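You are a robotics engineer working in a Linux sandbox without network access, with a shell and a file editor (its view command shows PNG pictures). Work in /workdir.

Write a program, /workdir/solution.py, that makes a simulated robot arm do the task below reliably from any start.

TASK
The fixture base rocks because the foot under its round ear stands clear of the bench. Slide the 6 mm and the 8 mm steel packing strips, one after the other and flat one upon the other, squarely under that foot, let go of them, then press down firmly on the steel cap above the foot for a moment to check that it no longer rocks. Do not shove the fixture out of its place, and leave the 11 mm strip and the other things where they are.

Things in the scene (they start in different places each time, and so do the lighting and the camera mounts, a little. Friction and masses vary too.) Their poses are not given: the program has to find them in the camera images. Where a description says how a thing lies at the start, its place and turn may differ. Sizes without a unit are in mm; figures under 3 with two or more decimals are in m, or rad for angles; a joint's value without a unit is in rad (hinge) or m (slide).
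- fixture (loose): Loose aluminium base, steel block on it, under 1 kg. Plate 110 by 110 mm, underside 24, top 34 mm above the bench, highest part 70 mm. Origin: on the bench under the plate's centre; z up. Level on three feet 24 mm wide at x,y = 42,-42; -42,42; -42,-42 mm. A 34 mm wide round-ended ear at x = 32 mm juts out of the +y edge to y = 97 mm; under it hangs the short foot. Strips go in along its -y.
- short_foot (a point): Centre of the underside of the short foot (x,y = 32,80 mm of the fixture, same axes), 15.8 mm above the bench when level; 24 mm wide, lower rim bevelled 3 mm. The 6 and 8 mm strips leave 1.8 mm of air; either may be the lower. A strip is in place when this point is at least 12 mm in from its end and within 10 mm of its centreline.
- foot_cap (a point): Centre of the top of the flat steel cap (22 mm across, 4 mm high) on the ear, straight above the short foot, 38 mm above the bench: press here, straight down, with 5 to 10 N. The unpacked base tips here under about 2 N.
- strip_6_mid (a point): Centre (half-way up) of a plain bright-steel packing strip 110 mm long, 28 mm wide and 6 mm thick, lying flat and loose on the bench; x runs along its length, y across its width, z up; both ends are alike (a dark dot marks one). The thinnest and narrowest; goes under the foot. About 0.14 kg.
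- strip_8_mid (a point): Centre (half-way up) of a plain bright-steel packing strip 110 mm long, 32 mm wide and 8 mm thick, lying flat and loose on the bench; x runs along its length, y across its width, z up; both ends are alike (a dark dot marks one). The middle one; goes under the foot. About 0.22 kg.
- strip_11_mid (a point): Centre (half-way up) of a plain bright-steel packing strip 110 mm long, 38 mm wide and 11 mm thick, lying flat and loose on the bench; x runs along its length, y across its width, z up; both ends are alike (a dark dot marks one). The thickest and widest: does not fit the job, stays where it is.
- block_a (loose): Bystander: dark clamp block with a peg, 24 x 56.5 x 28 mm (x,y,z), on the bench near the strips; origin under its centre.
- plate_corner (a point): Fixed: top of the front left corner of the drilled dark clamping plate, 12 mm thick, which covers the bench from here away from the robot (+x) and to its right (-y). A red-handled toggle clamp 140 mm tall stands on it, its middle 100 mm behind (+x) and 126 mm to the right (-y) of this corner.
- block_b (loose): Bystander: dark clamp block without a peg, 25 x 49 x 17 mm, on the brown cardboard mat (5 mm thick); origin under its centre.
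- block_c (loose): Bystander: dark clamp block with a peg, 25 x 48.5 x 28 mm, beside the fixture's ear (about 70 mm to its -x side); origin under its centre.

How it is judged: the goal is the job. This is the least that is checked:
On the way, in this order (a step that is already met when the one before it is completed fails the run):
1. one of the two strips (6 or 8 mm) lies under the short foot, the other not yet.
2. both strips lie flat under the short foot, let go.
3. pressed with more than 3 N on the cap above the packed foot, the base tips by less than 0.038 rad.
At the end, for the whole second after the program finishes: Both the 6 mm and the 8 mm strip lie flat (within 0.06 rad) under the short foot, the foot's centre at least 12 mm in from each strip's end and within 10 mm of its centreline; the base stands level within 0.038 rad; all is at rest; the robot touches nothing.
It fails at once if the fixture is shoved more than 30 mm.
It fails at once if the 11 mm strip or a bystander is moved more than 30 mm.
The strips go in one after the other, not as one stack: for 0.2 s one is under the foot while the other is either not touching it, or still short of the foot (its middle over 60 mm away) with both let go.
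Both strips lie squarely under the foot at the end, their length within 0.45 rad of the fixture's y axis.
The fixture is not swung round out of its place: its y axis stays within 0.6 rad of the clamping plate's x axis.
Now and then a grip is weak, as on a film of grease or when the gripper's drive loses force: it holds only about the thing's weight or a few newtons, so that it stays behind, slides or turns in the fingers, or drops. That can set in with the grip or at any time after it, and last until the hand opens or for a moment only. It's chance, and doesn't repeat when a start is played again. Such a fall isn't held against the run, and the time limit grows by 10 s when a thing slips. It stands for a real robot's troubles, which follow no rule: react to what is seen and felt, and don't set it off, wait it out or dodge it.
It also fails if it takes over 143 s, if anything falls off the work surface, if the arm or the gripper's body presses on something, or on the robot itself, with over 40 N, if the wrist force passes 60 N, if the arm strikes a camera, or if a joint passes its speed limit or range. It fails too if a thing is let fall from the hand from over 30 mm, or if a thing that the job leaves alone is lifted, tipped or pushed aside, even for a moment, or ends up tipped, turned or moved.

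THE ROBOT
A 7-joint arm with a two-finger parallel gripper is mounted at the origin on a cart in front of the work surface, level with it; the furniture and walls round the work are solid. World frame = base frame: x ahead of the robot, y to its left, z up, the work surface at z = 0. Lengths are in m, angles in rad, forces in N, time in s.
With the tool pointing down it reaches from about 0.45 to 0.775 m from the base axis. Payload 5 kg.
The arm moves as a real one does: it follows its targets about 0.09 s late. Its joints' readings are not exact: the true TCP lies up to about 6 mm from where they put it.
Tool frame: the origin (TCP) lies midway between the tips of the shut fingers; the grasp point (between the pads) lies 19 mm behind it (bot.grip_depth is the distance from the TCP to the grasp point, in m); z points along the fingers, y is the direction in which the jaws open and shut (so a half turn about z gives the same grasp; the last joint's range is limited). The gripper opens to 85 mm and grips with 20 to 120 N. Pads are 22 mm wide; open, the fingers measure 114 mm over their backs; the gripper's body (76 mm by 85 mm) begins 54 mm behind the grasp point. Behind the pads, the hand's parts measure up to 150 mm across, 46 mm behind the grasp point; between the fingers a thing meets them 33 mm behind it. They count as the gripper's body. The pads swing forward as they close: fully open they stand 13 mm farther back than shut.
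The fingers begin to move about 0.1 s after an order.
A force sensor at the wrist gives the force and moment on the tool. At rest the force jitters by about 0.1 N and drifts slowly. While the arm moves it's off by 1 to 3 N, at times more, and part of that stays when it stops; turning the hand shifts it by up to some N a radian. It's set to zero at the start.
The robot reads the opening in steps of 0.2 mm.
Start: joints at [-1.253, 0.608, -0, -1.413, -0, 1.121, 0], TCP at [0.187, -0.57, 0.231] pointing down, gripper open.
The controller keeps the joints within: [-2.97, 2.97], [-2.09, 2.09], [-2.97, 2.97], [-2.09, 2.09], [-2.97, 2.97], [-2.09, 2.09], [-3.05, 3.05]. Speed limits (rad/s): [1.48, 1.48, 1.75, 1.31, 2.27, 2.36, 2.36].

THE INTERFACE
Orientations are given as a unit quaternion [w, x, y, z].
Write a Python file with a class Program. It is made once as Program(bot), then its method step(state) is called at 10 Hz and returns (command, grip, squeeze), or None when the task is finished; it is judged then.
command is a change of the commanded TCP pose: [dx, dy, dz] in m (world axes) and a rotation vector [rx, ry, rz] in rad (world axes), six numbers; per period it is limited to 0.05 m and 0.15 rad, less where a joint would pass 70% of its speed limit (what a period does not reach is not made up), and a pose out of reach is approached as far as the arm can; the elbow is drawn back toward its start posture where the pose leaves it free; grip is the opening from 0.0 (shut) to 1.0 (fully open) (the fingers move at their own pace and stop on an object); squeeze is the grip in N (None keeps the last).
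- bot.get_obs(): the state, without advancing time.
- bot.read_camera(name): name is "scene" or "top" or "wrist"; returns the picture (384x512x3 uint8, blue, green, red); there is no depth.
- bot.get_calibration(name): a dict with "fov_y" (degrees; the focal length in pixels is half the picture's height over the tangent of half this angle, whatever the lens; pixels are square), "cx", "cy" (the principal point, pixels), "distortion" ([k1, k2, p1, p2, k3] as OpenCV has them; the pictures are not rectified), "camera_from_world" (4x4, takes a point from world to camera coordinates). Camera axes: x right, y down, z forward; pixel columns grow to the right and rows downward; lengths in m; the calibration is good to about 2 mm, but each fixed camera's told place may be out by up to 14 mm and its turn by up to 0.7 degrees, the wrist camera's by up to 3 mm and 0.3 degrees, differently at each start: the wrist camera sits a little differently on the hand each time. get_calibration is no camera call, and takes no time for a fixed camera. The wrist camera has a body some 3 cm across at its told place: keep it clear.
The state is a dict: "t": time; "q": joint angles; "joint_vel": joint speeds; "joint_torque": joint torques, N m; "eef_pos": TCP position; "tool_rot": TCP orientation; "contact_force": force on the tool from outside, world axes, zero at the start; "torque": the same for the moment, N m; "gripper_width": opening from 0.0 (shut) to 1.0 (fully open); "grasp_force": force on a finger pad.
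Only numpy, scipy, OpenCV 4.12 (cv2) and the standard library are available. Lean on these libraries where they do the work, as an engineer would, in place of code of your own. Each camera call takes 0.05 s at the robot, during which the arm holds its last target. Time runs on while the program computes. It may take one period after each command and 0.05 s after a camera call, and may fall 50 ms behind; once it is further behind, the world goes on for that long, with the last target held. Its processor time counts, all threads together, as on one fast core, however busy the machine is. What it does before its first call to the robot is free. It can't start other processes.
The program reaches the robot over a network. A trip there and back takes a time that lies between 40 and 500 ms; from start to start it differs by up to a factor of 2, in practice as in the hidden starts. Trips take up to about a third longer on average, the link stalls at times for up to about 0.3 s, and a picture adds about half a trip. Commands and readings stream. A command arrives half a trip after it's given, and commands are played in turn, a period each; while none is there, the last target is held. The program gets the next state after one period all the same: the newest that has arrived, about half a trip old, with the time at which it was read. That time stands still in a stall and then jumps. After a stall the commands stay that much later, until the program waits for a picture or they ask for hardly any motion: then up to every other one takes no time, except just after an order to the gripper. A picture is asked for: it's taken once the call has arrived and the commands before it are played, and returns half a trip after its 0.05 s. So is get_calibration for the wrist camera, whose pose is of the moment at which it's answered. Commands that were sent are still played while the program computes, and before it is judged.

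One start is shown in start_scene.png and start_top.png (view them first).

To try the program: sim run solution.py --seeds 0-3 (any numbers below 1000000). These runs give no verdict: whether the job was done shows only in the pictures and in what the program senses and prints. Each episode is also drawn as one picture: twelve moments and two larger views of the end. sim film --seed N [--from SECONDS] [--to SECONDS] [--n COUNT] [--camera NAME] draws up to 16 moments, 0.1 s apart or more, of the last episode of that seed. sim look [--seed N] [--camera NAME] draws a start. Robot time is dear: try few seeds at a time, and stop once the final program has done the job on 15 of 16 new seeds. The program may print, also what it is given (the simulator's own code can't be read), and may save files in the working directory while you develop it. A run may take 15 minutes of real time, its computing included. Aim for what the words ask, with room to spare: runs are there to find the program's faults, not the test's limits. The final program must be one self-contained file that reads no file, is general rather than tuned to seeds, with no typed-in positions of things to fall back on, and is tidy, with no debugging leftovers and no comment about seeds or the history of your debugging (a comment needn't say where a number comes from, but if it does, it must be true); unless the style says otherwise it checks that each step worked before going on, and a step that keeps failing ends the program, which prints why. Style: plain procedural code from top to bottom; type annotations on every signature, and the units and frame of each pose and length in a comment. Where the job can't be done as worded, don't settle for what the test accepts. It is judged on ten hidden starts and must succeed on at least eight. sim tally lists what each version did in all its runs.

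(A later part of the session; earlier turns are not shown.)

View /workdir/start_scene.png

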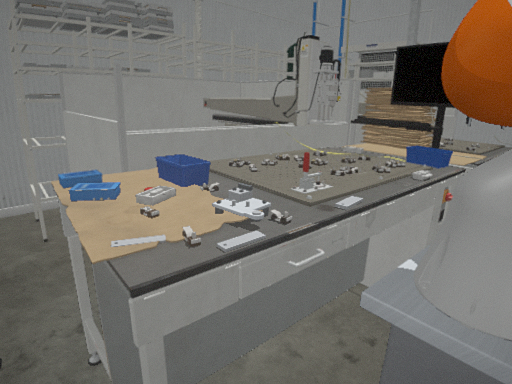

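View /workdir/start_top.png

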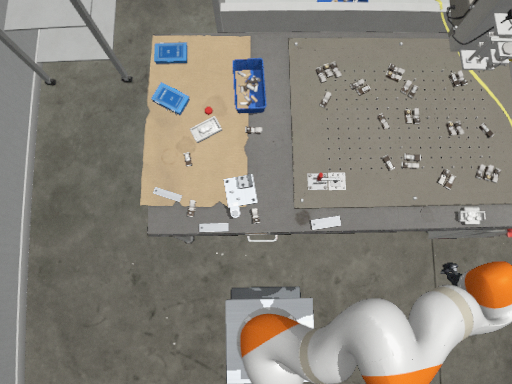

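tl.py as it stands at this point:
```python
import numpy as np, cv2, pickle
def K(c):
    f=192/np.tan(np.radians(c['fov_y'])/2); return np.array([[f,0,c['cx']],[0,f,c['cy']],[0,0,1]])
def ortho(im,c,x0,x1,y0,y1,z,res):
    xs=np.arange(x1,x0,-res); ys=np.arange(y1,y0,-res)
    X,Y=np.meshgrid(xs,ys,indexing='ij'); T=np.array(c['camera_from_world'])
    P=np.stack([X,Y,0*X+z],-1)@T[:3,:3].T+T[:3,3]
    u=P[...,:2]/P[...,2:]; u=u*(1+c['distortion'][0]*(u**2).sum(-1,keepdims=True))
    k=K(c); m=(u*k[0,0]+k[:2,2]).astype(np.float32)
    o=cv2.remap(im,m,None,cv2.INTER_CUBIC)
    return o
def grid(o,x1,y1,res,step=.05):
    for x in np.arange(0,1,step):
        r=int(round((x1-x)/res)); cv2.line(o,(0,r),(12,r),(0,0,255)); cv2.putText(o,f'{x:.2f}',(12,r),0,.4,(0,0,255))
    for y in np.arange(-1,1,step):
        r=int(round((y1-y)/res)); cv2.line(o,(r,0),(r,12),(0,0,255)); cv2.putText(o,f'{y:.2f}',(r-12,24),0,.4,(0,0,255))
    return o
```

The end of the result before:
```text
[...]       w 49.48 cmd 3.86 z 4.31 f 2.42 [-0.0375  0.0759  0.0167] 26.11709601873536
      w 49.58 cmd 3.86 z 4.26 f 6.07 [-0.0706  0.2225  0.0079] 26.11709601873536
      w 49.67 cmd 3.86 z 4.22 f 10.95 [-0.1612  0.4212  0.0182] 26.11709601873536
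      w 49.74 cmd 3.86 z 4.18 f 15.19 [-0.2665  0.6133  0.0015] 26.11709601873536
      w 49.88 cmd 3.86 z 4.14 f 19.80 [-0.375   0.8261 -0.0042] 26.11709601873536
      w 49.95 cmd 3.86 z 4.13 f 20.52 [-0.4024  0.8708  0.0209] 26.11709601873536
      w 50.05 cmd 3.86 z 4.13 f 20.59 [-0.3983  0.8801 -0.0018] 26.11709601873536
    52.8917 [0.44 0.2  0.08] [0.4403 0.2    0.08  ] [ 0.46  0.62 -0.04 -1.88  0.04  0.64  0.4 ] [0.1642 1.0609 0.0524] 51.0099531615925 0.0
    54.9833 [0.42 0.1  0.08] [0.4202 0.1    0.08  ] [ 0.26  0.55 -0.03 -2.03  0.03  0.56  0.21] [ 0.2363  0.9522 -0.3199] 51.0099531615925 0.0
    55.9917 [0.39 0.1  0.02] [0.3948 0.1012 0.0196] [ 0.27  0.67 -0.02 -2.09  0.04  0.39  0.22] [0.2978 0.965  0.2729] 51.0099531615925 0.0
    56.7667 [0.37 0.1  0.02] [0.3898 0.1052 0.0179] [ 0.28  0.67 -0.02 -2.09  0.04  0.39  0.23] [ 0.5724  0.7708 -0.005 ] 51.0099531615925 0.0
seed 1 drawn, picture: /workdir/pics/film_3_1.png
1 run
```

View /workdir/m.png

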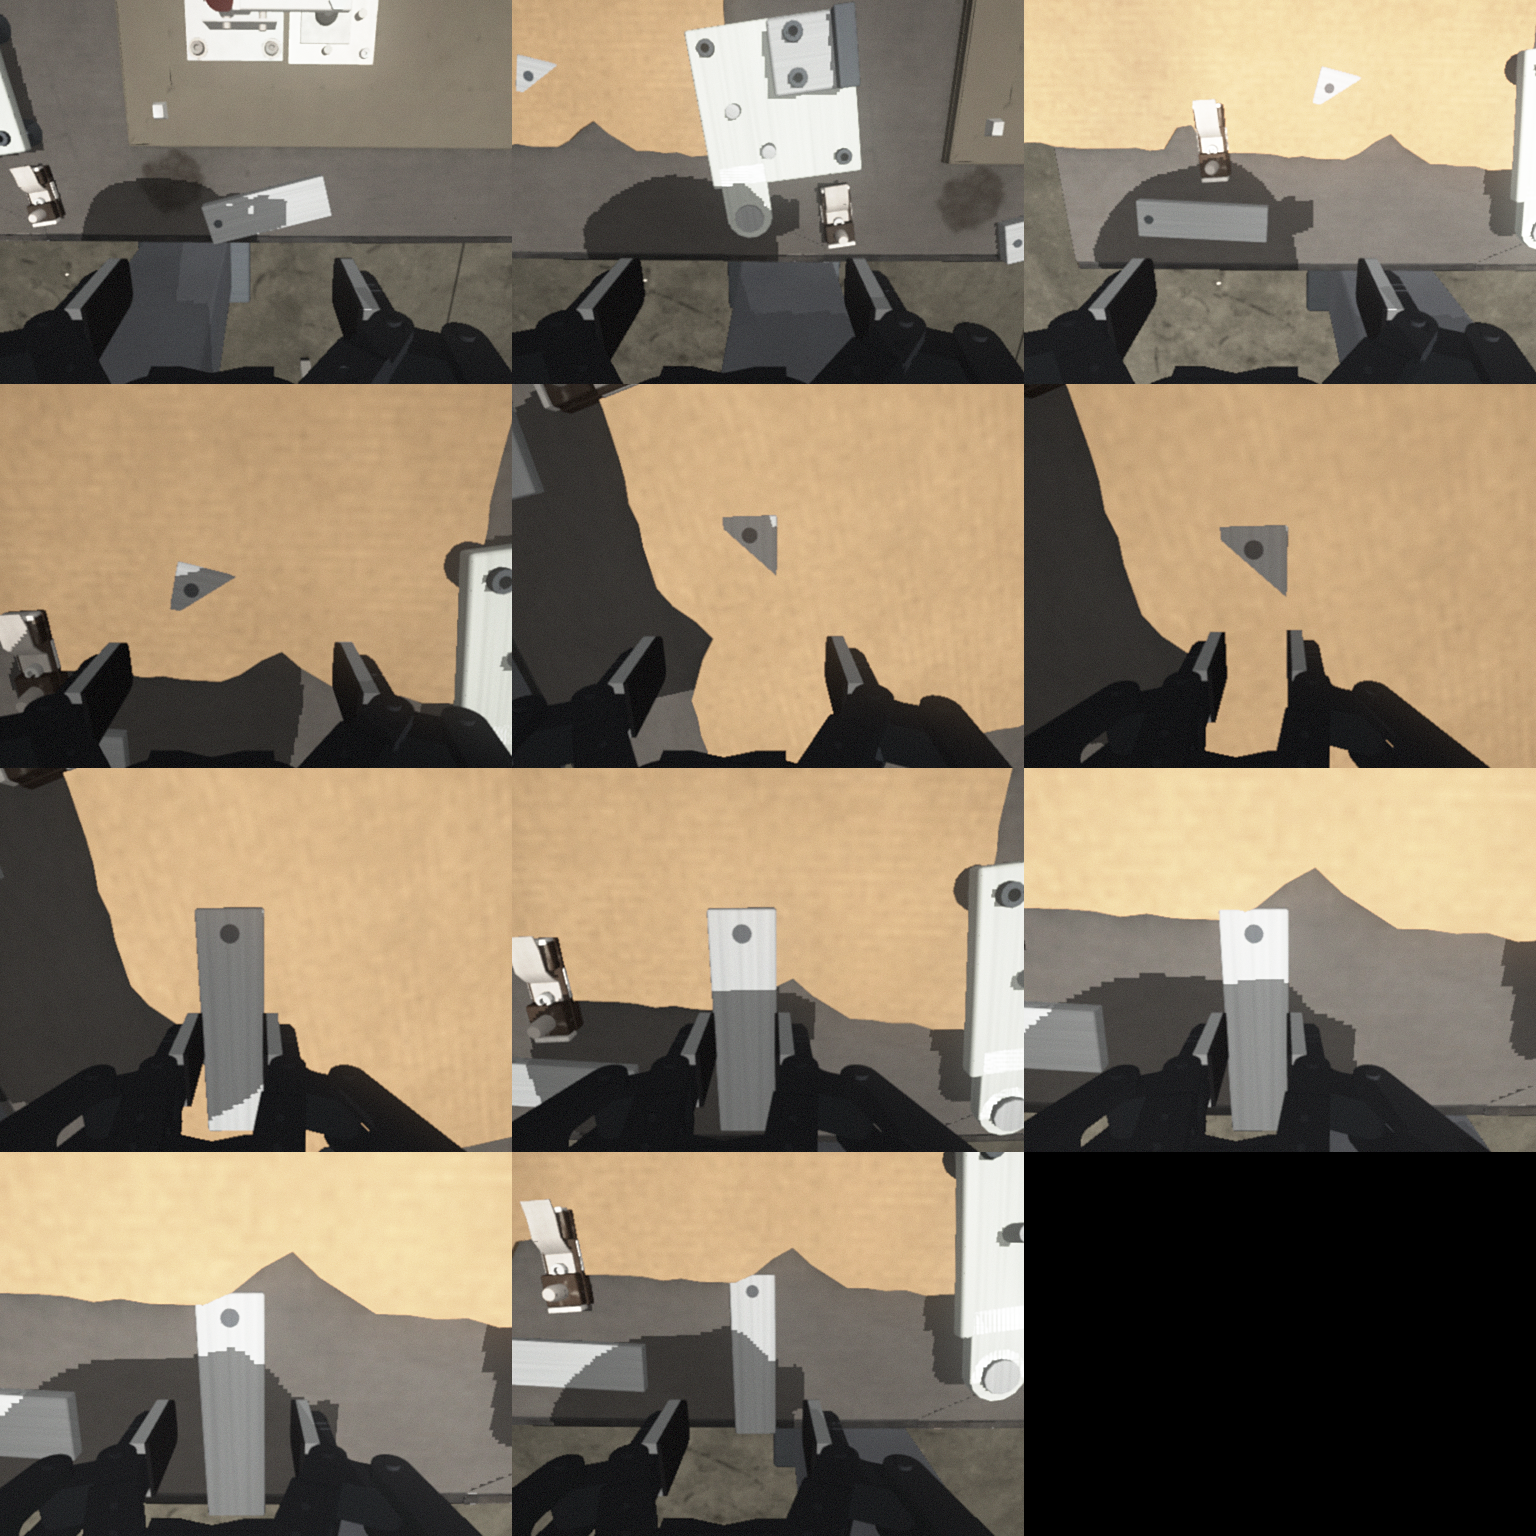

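```bash
cd /workdir; for s in $(seq 48 119); do f=$(sim look --seed $s --camera top | awk '{print $2}'); mv $f tops/$s.png; done; python3 -c "
from tl import *
import glob
c=pickle.load(open(sorted(glob.glob('d/e_*'))[0],'rb'))[0][2]
o=[]
for i in (0,20,25,29,35,21,23,45):
  a=ortho(cv2.imread(f'tops/{i}.png'),c,.36,.62,-.05,.47,.008,.00065); cv2.putText(a,str(i),(5,20),0,.7,(0,0,255),2); o.append(a)
cv2.imwrite('m.png',np.vstack([np.hstack(o[i:i+2]) for i in range(0,8,2)]))
for k in range(2):
  c=[]
  for i in range(48+36*k,48+36*k+36):
    a=cv2.resize(cv2.imread(f'tops/{i}.png')[135:245,130:390],None,fx=1.7,fy=1.7,interpolation=cv2.INTER_CUBIC); cv2.putText(a,str(i),(5,20),0,.7,(0,0,255),2); c.append(a)
  cv2.imwrite(f'm{k}.png',np.vstack([np.hstack(c[i:i+4]) for i in range(0,36,4)]))"
```

View /workdir/m.png

View /workdir/m0.png

View /workdir/m1.png

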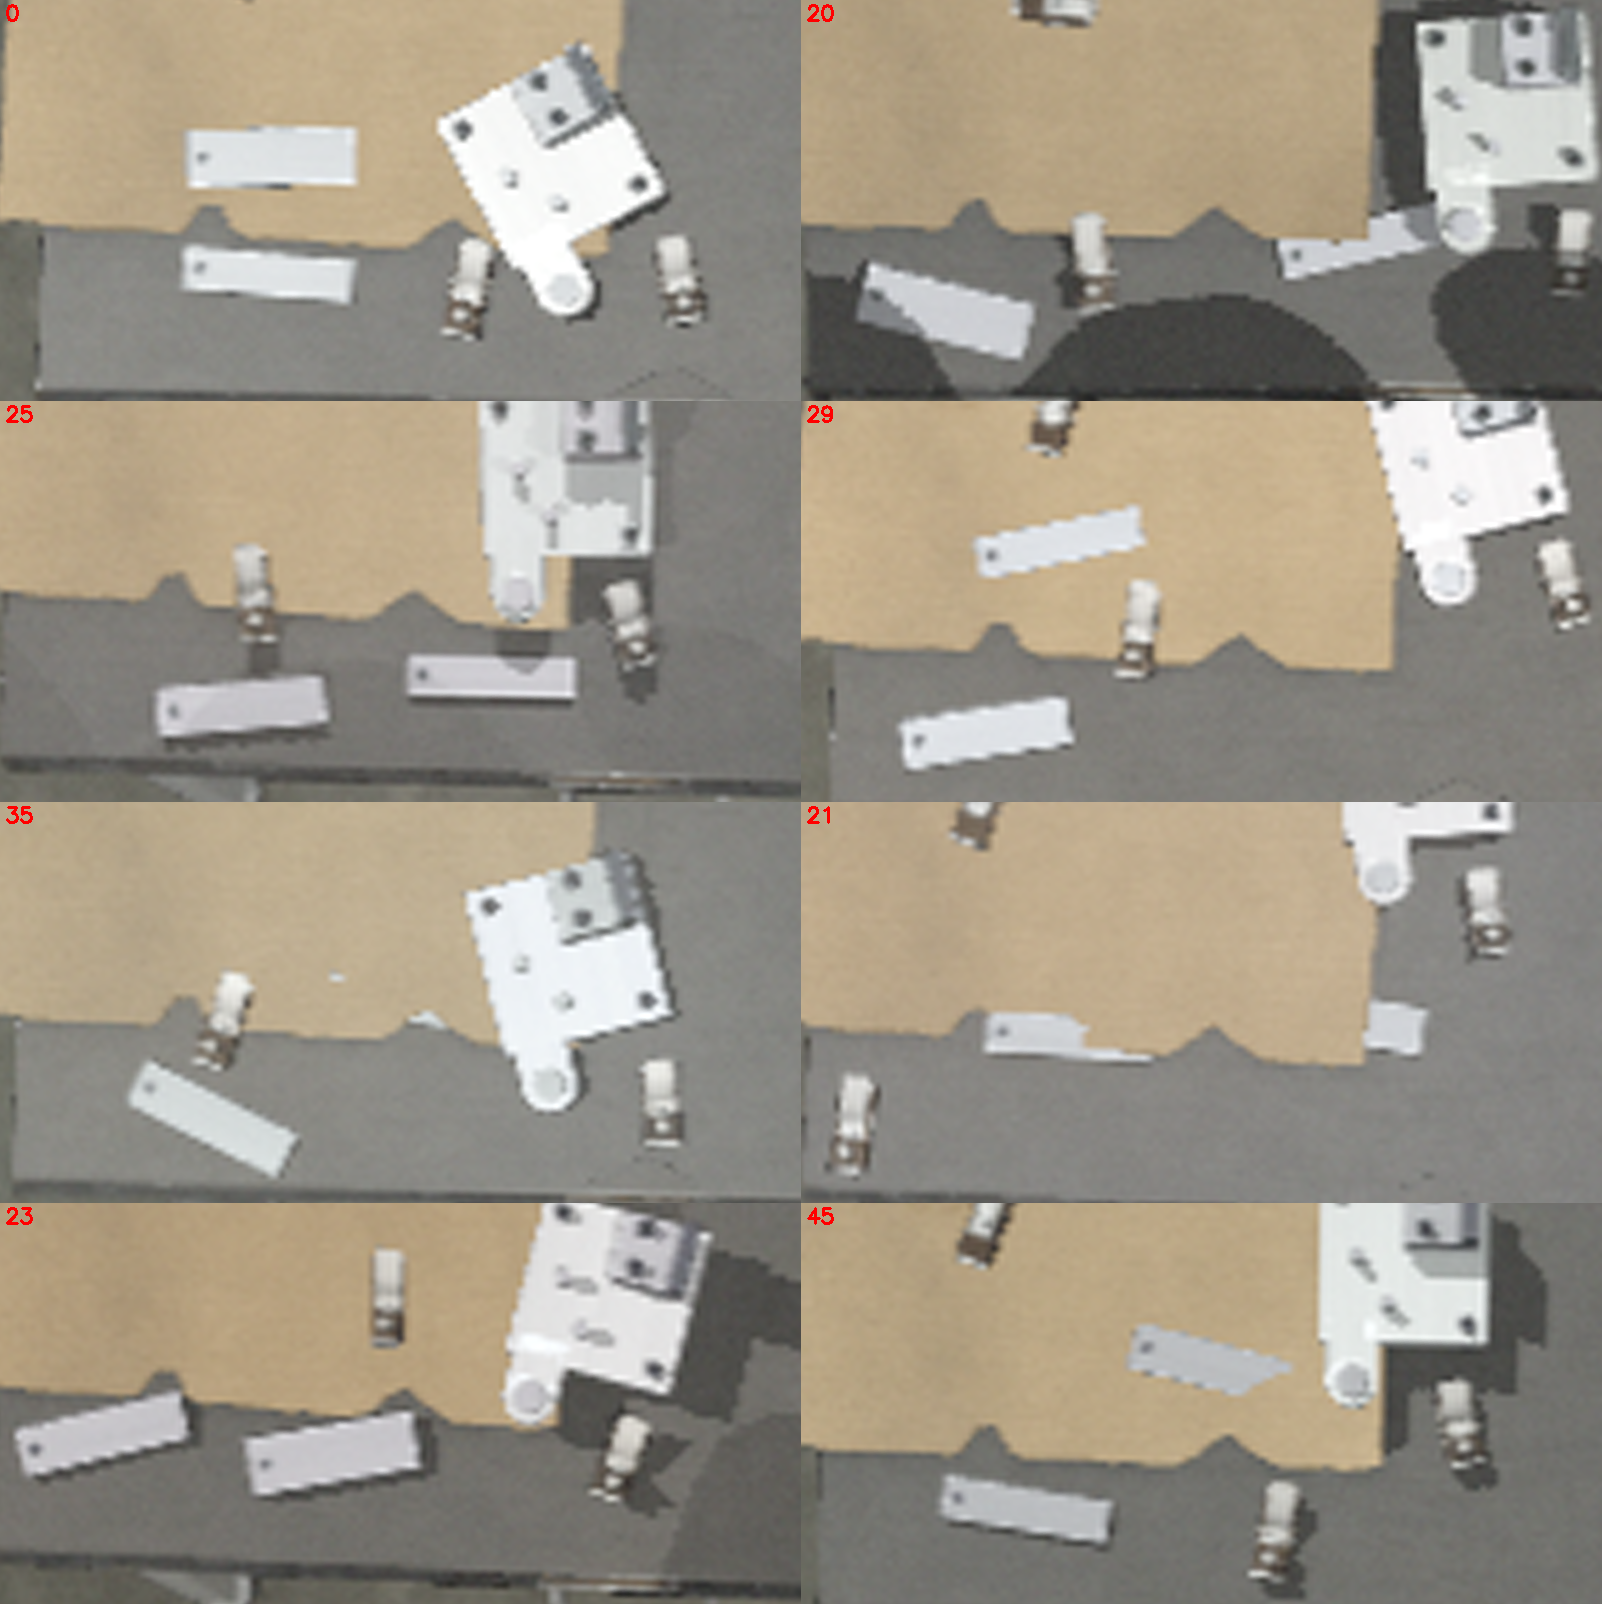

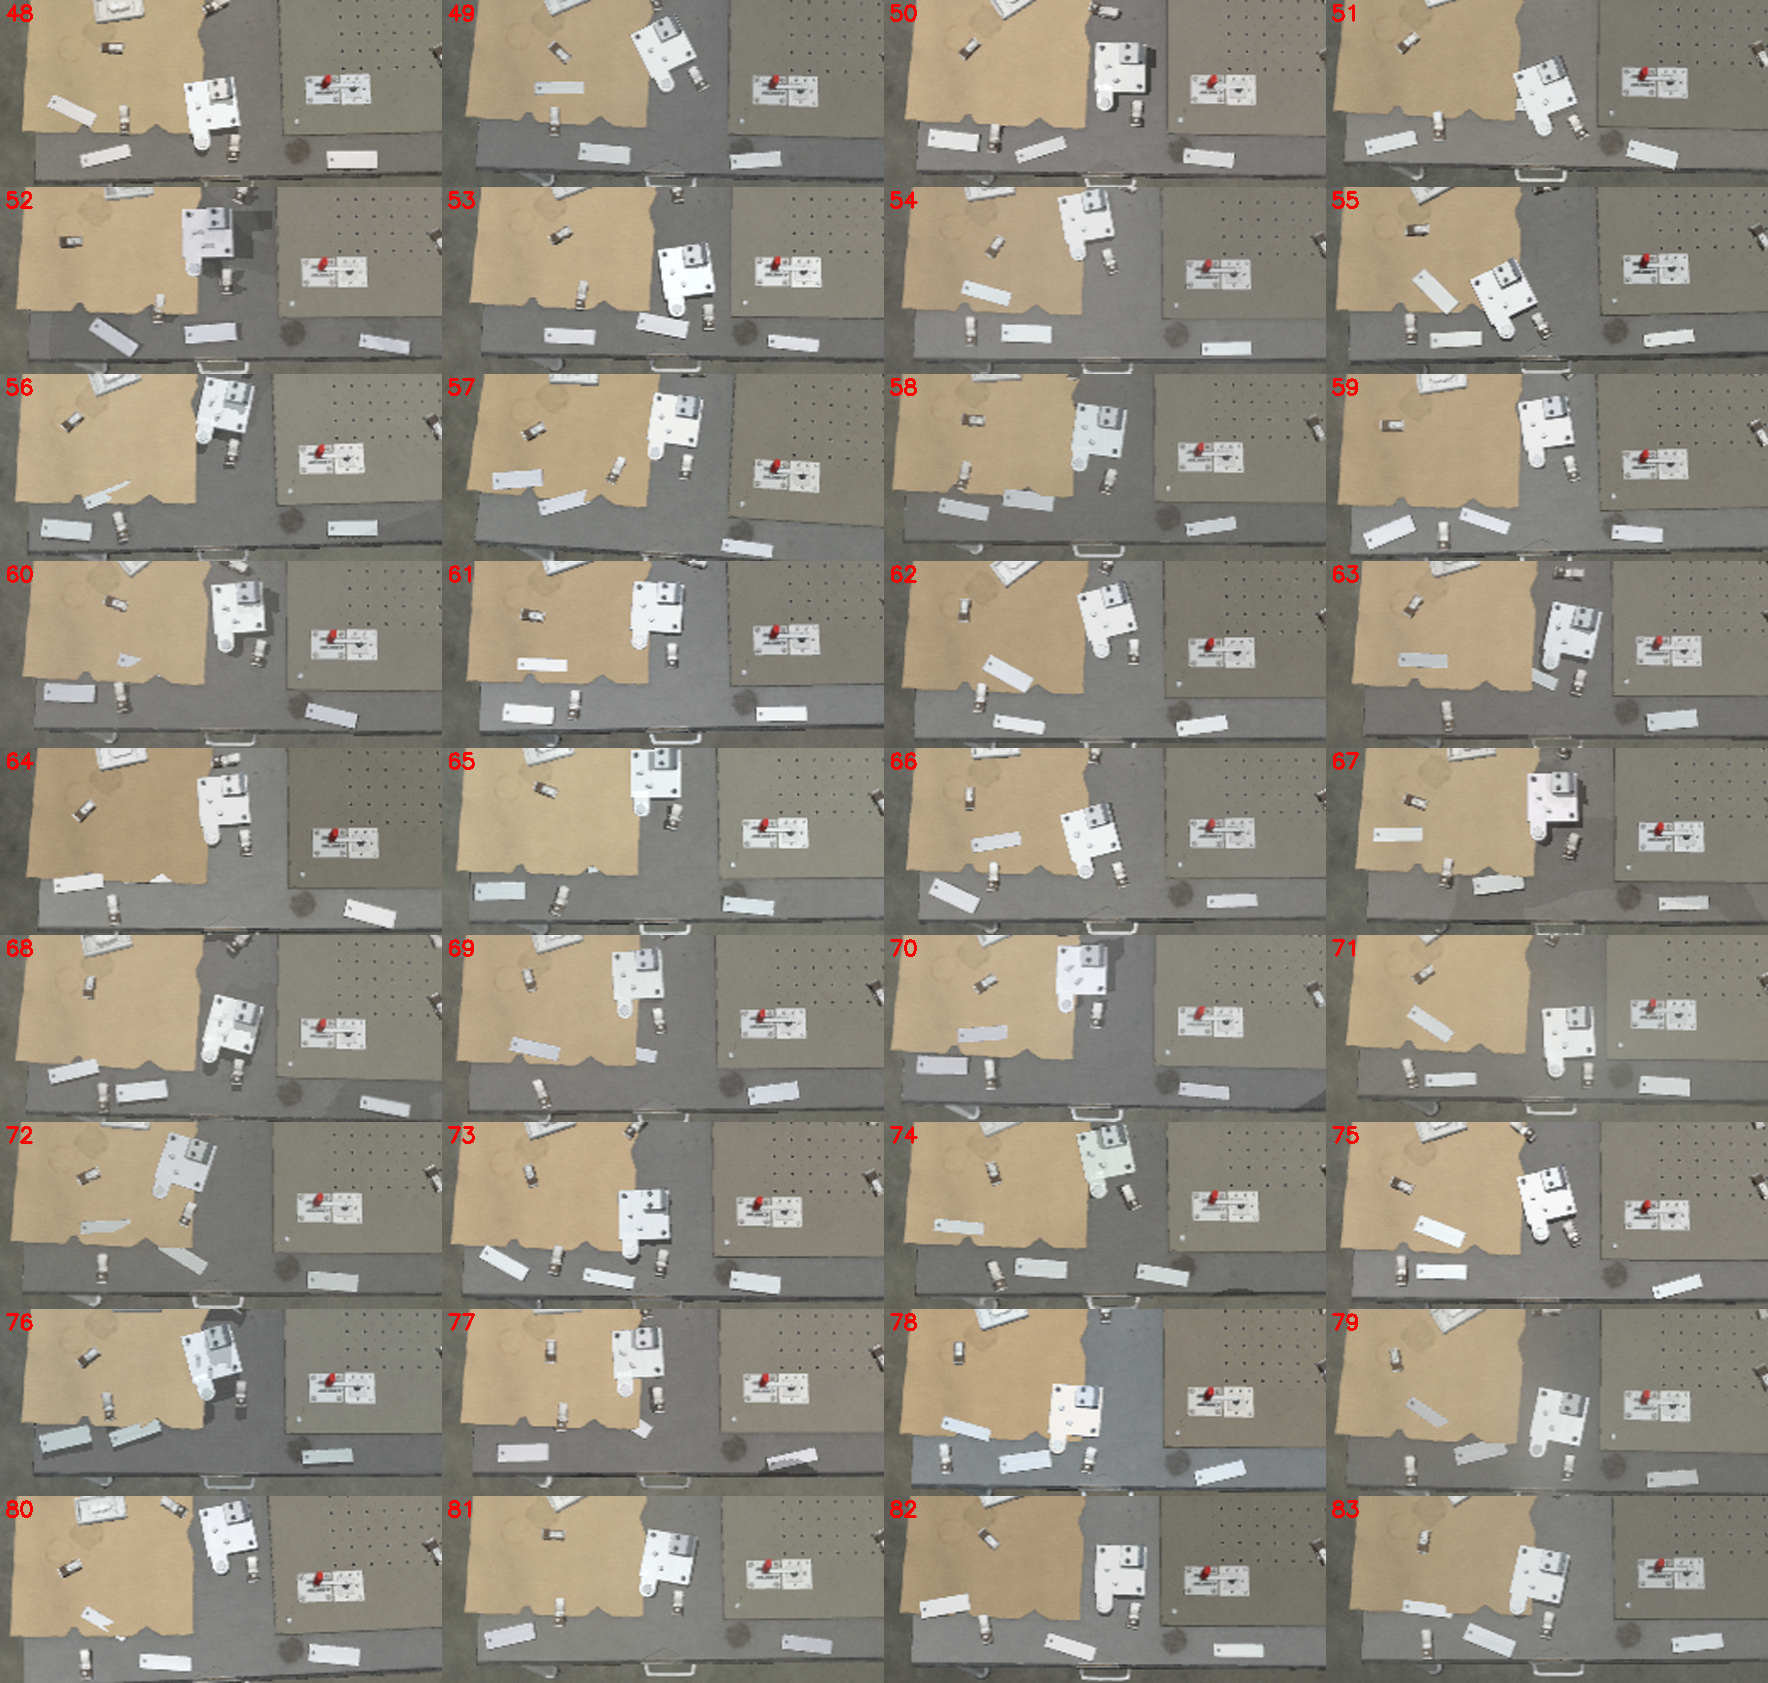

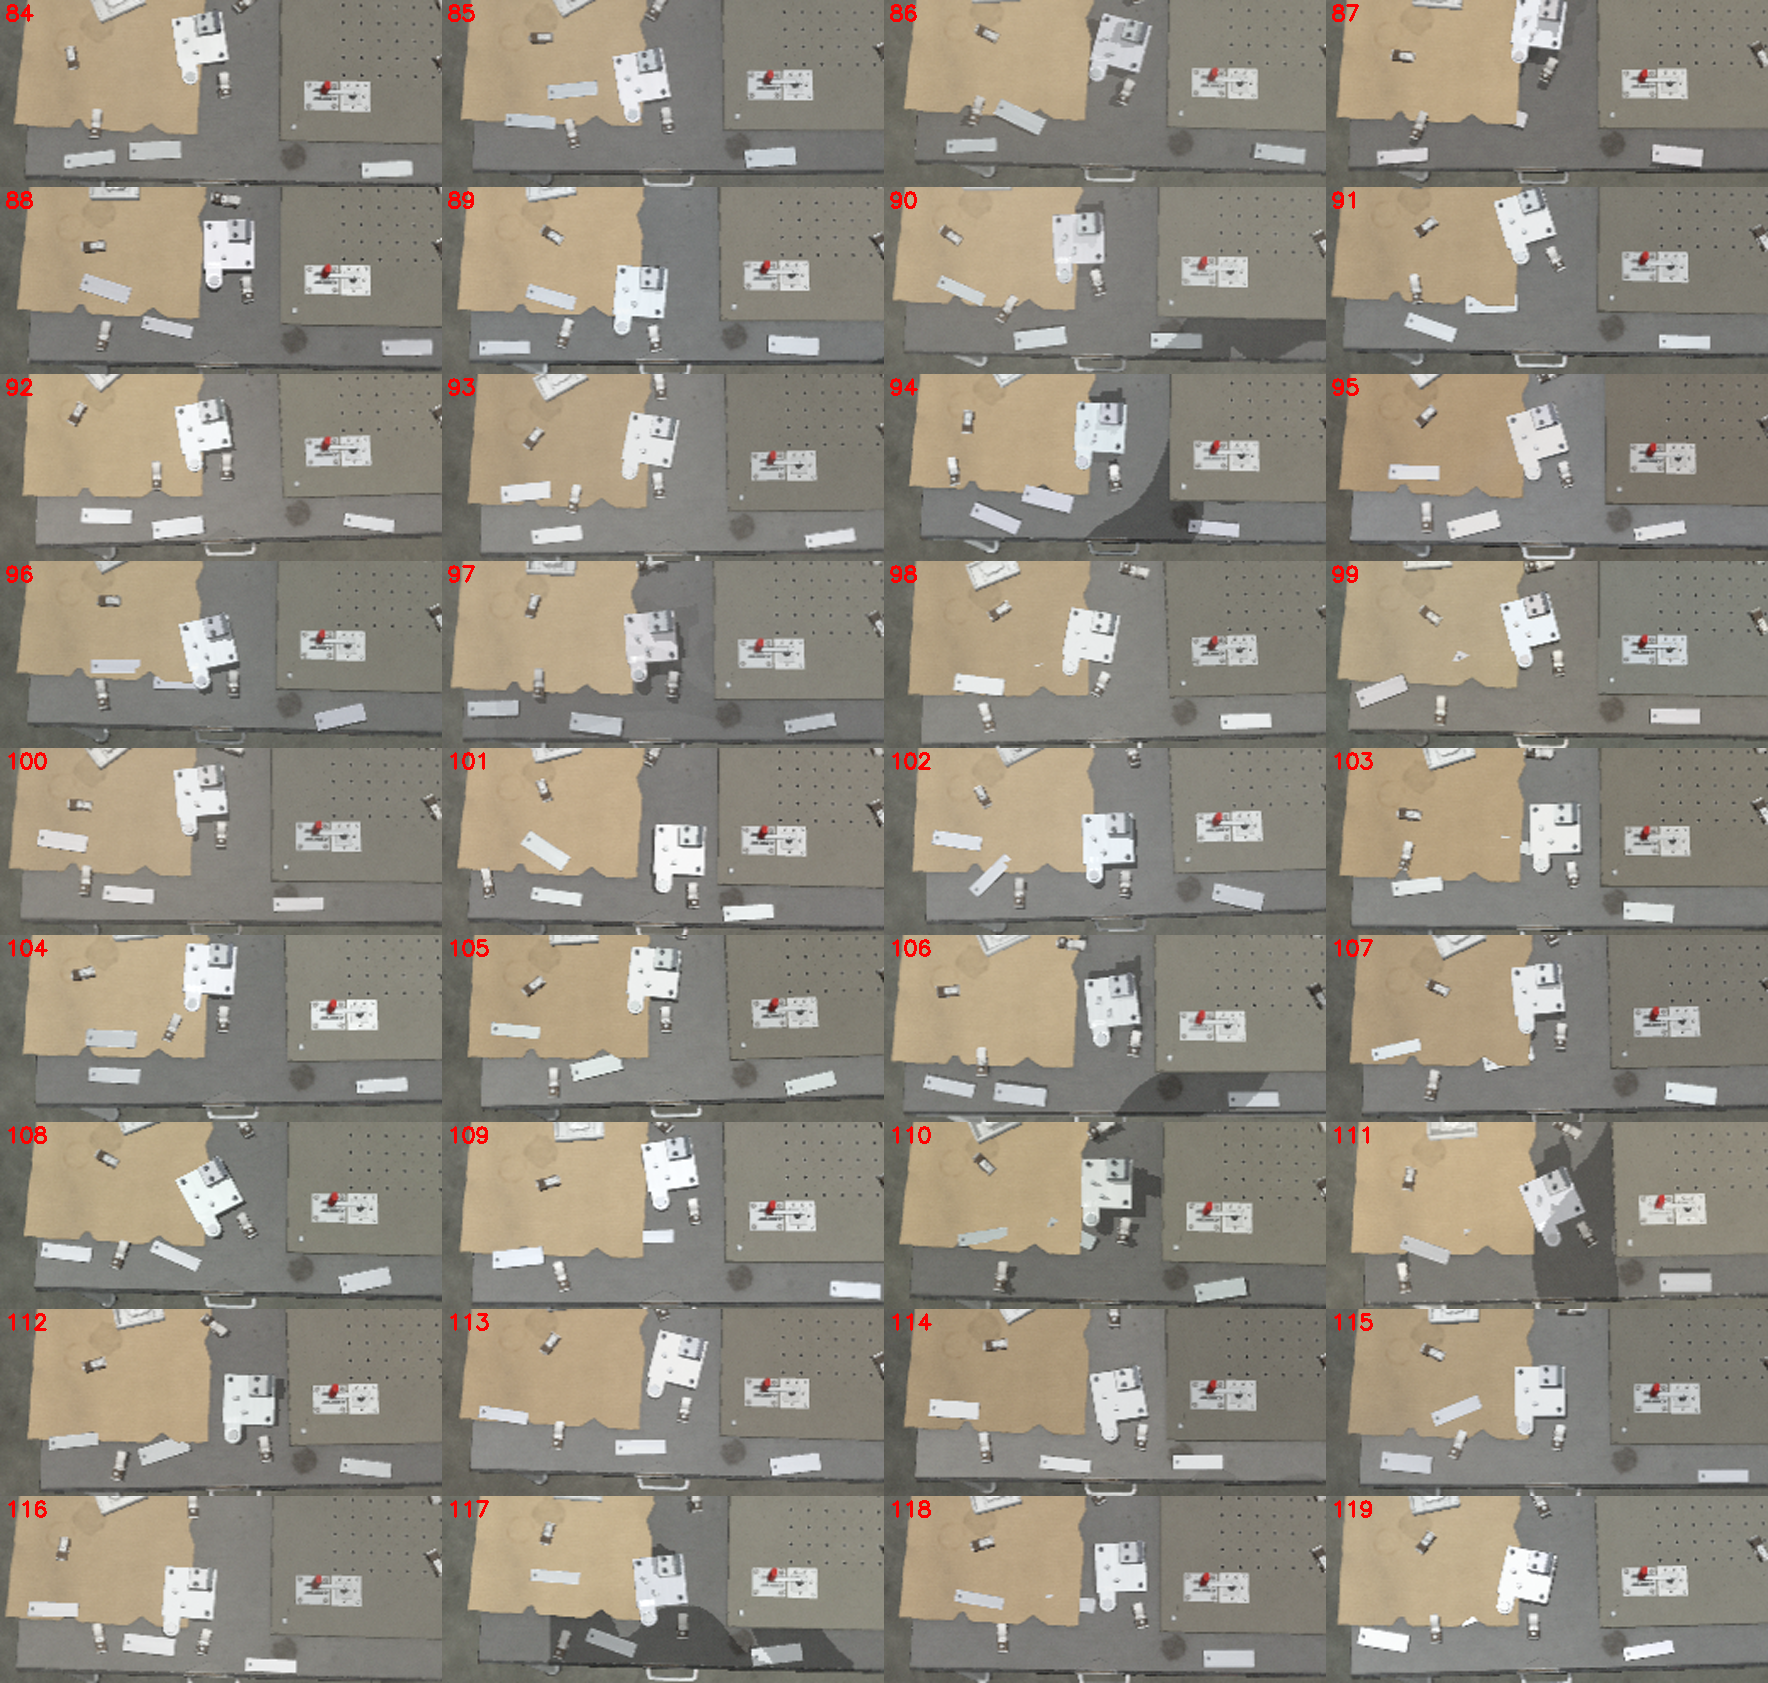

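```bash
cd /workdir; cat > t1.py <<'E'
from tl import *
import glob
c=pickle.load(open(sorted(glob.glob('d/e_*'))[0],'rb'))[0][2]
o=[]
for i in (0,20,25,33,35,76,78,110,111,117,98,51,94,52,79,103):
  a=ortho(cv2.imread(f'tops/{i}.png'),c,.33,.75,-.5,.52,.008,.002).astype(np.float32)
  B,R=a[...,0],a[...,2]; ch=(R-B)/(R+B+1)
  mat=ch>.14
  mb,mc=np.median(B[mat]),np.median((R-B)[mat]); bb=np.median(B[~mat]); bc=np.median((R-B)[~mat])
  k=(mb-bb)/(mc-bc)
  g=np.log(np.maximum(B-k*(R-B-bc),15))
  th=cv2.morphologyEx(g,cv2.MORPH_TOPHAT,cv2.getStructuringElement(cv2.MORPH_ELLIPSE,(25,25)))
  print(i,mb,mc,bb,bc,k)
  v=np.hstack([a,cv2.cvtColor(np.clip(th*300,0,255),8)]).astype(np.uint8); v[:,a.shape[1]:,2][th>.33]=255;v[:,a.shape[1]:,0][th>.33]=0
  cv2.putText(v,str(i),(5,20),0,.7,(0,0,255),2); o.append(v)
cv2.imwrite('m.png',np.vstack([np.hstack(o[i:i+2]) for i in range(0,16,2)]))
E
python3 t1.py
```

View /workdir/m.png

```text
0 140.0 53.0 123.0 7.0 0.36956522
20 130.0 51.0 113.0 7.0 0.38636363
25 140.0 52.0 121.0 8.0 0.4318182
33 135.0 56.0 121.0 4.0 0.26923078
35 140.0 47.0 127.0 8.0 0.33333334
76 139.0 47.0 115.0 4.0 0.55813956
78 130.0 59.0 119.0 6.0 0.20754717
110 131.0 54.0 110.0 8.0 0.45652175
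111 139.0 57.0 119.0 10.0 0.42553192
117 143.0 52.0 120.0 7.0 0.51111114
98 132.0 48.0 119.0 7.0 0.31707317
51 127.0 49.0 113.0 9.0 0.35
94 135.0 53.0 118.0 7.0 0.36956522
52 137.0 55.0 115.0 8.0 0.4680851
79 134.0 51.0 117.0 9.0 0.4047619
103 128.0 54.0 115.0 6.0 0.27083334
```

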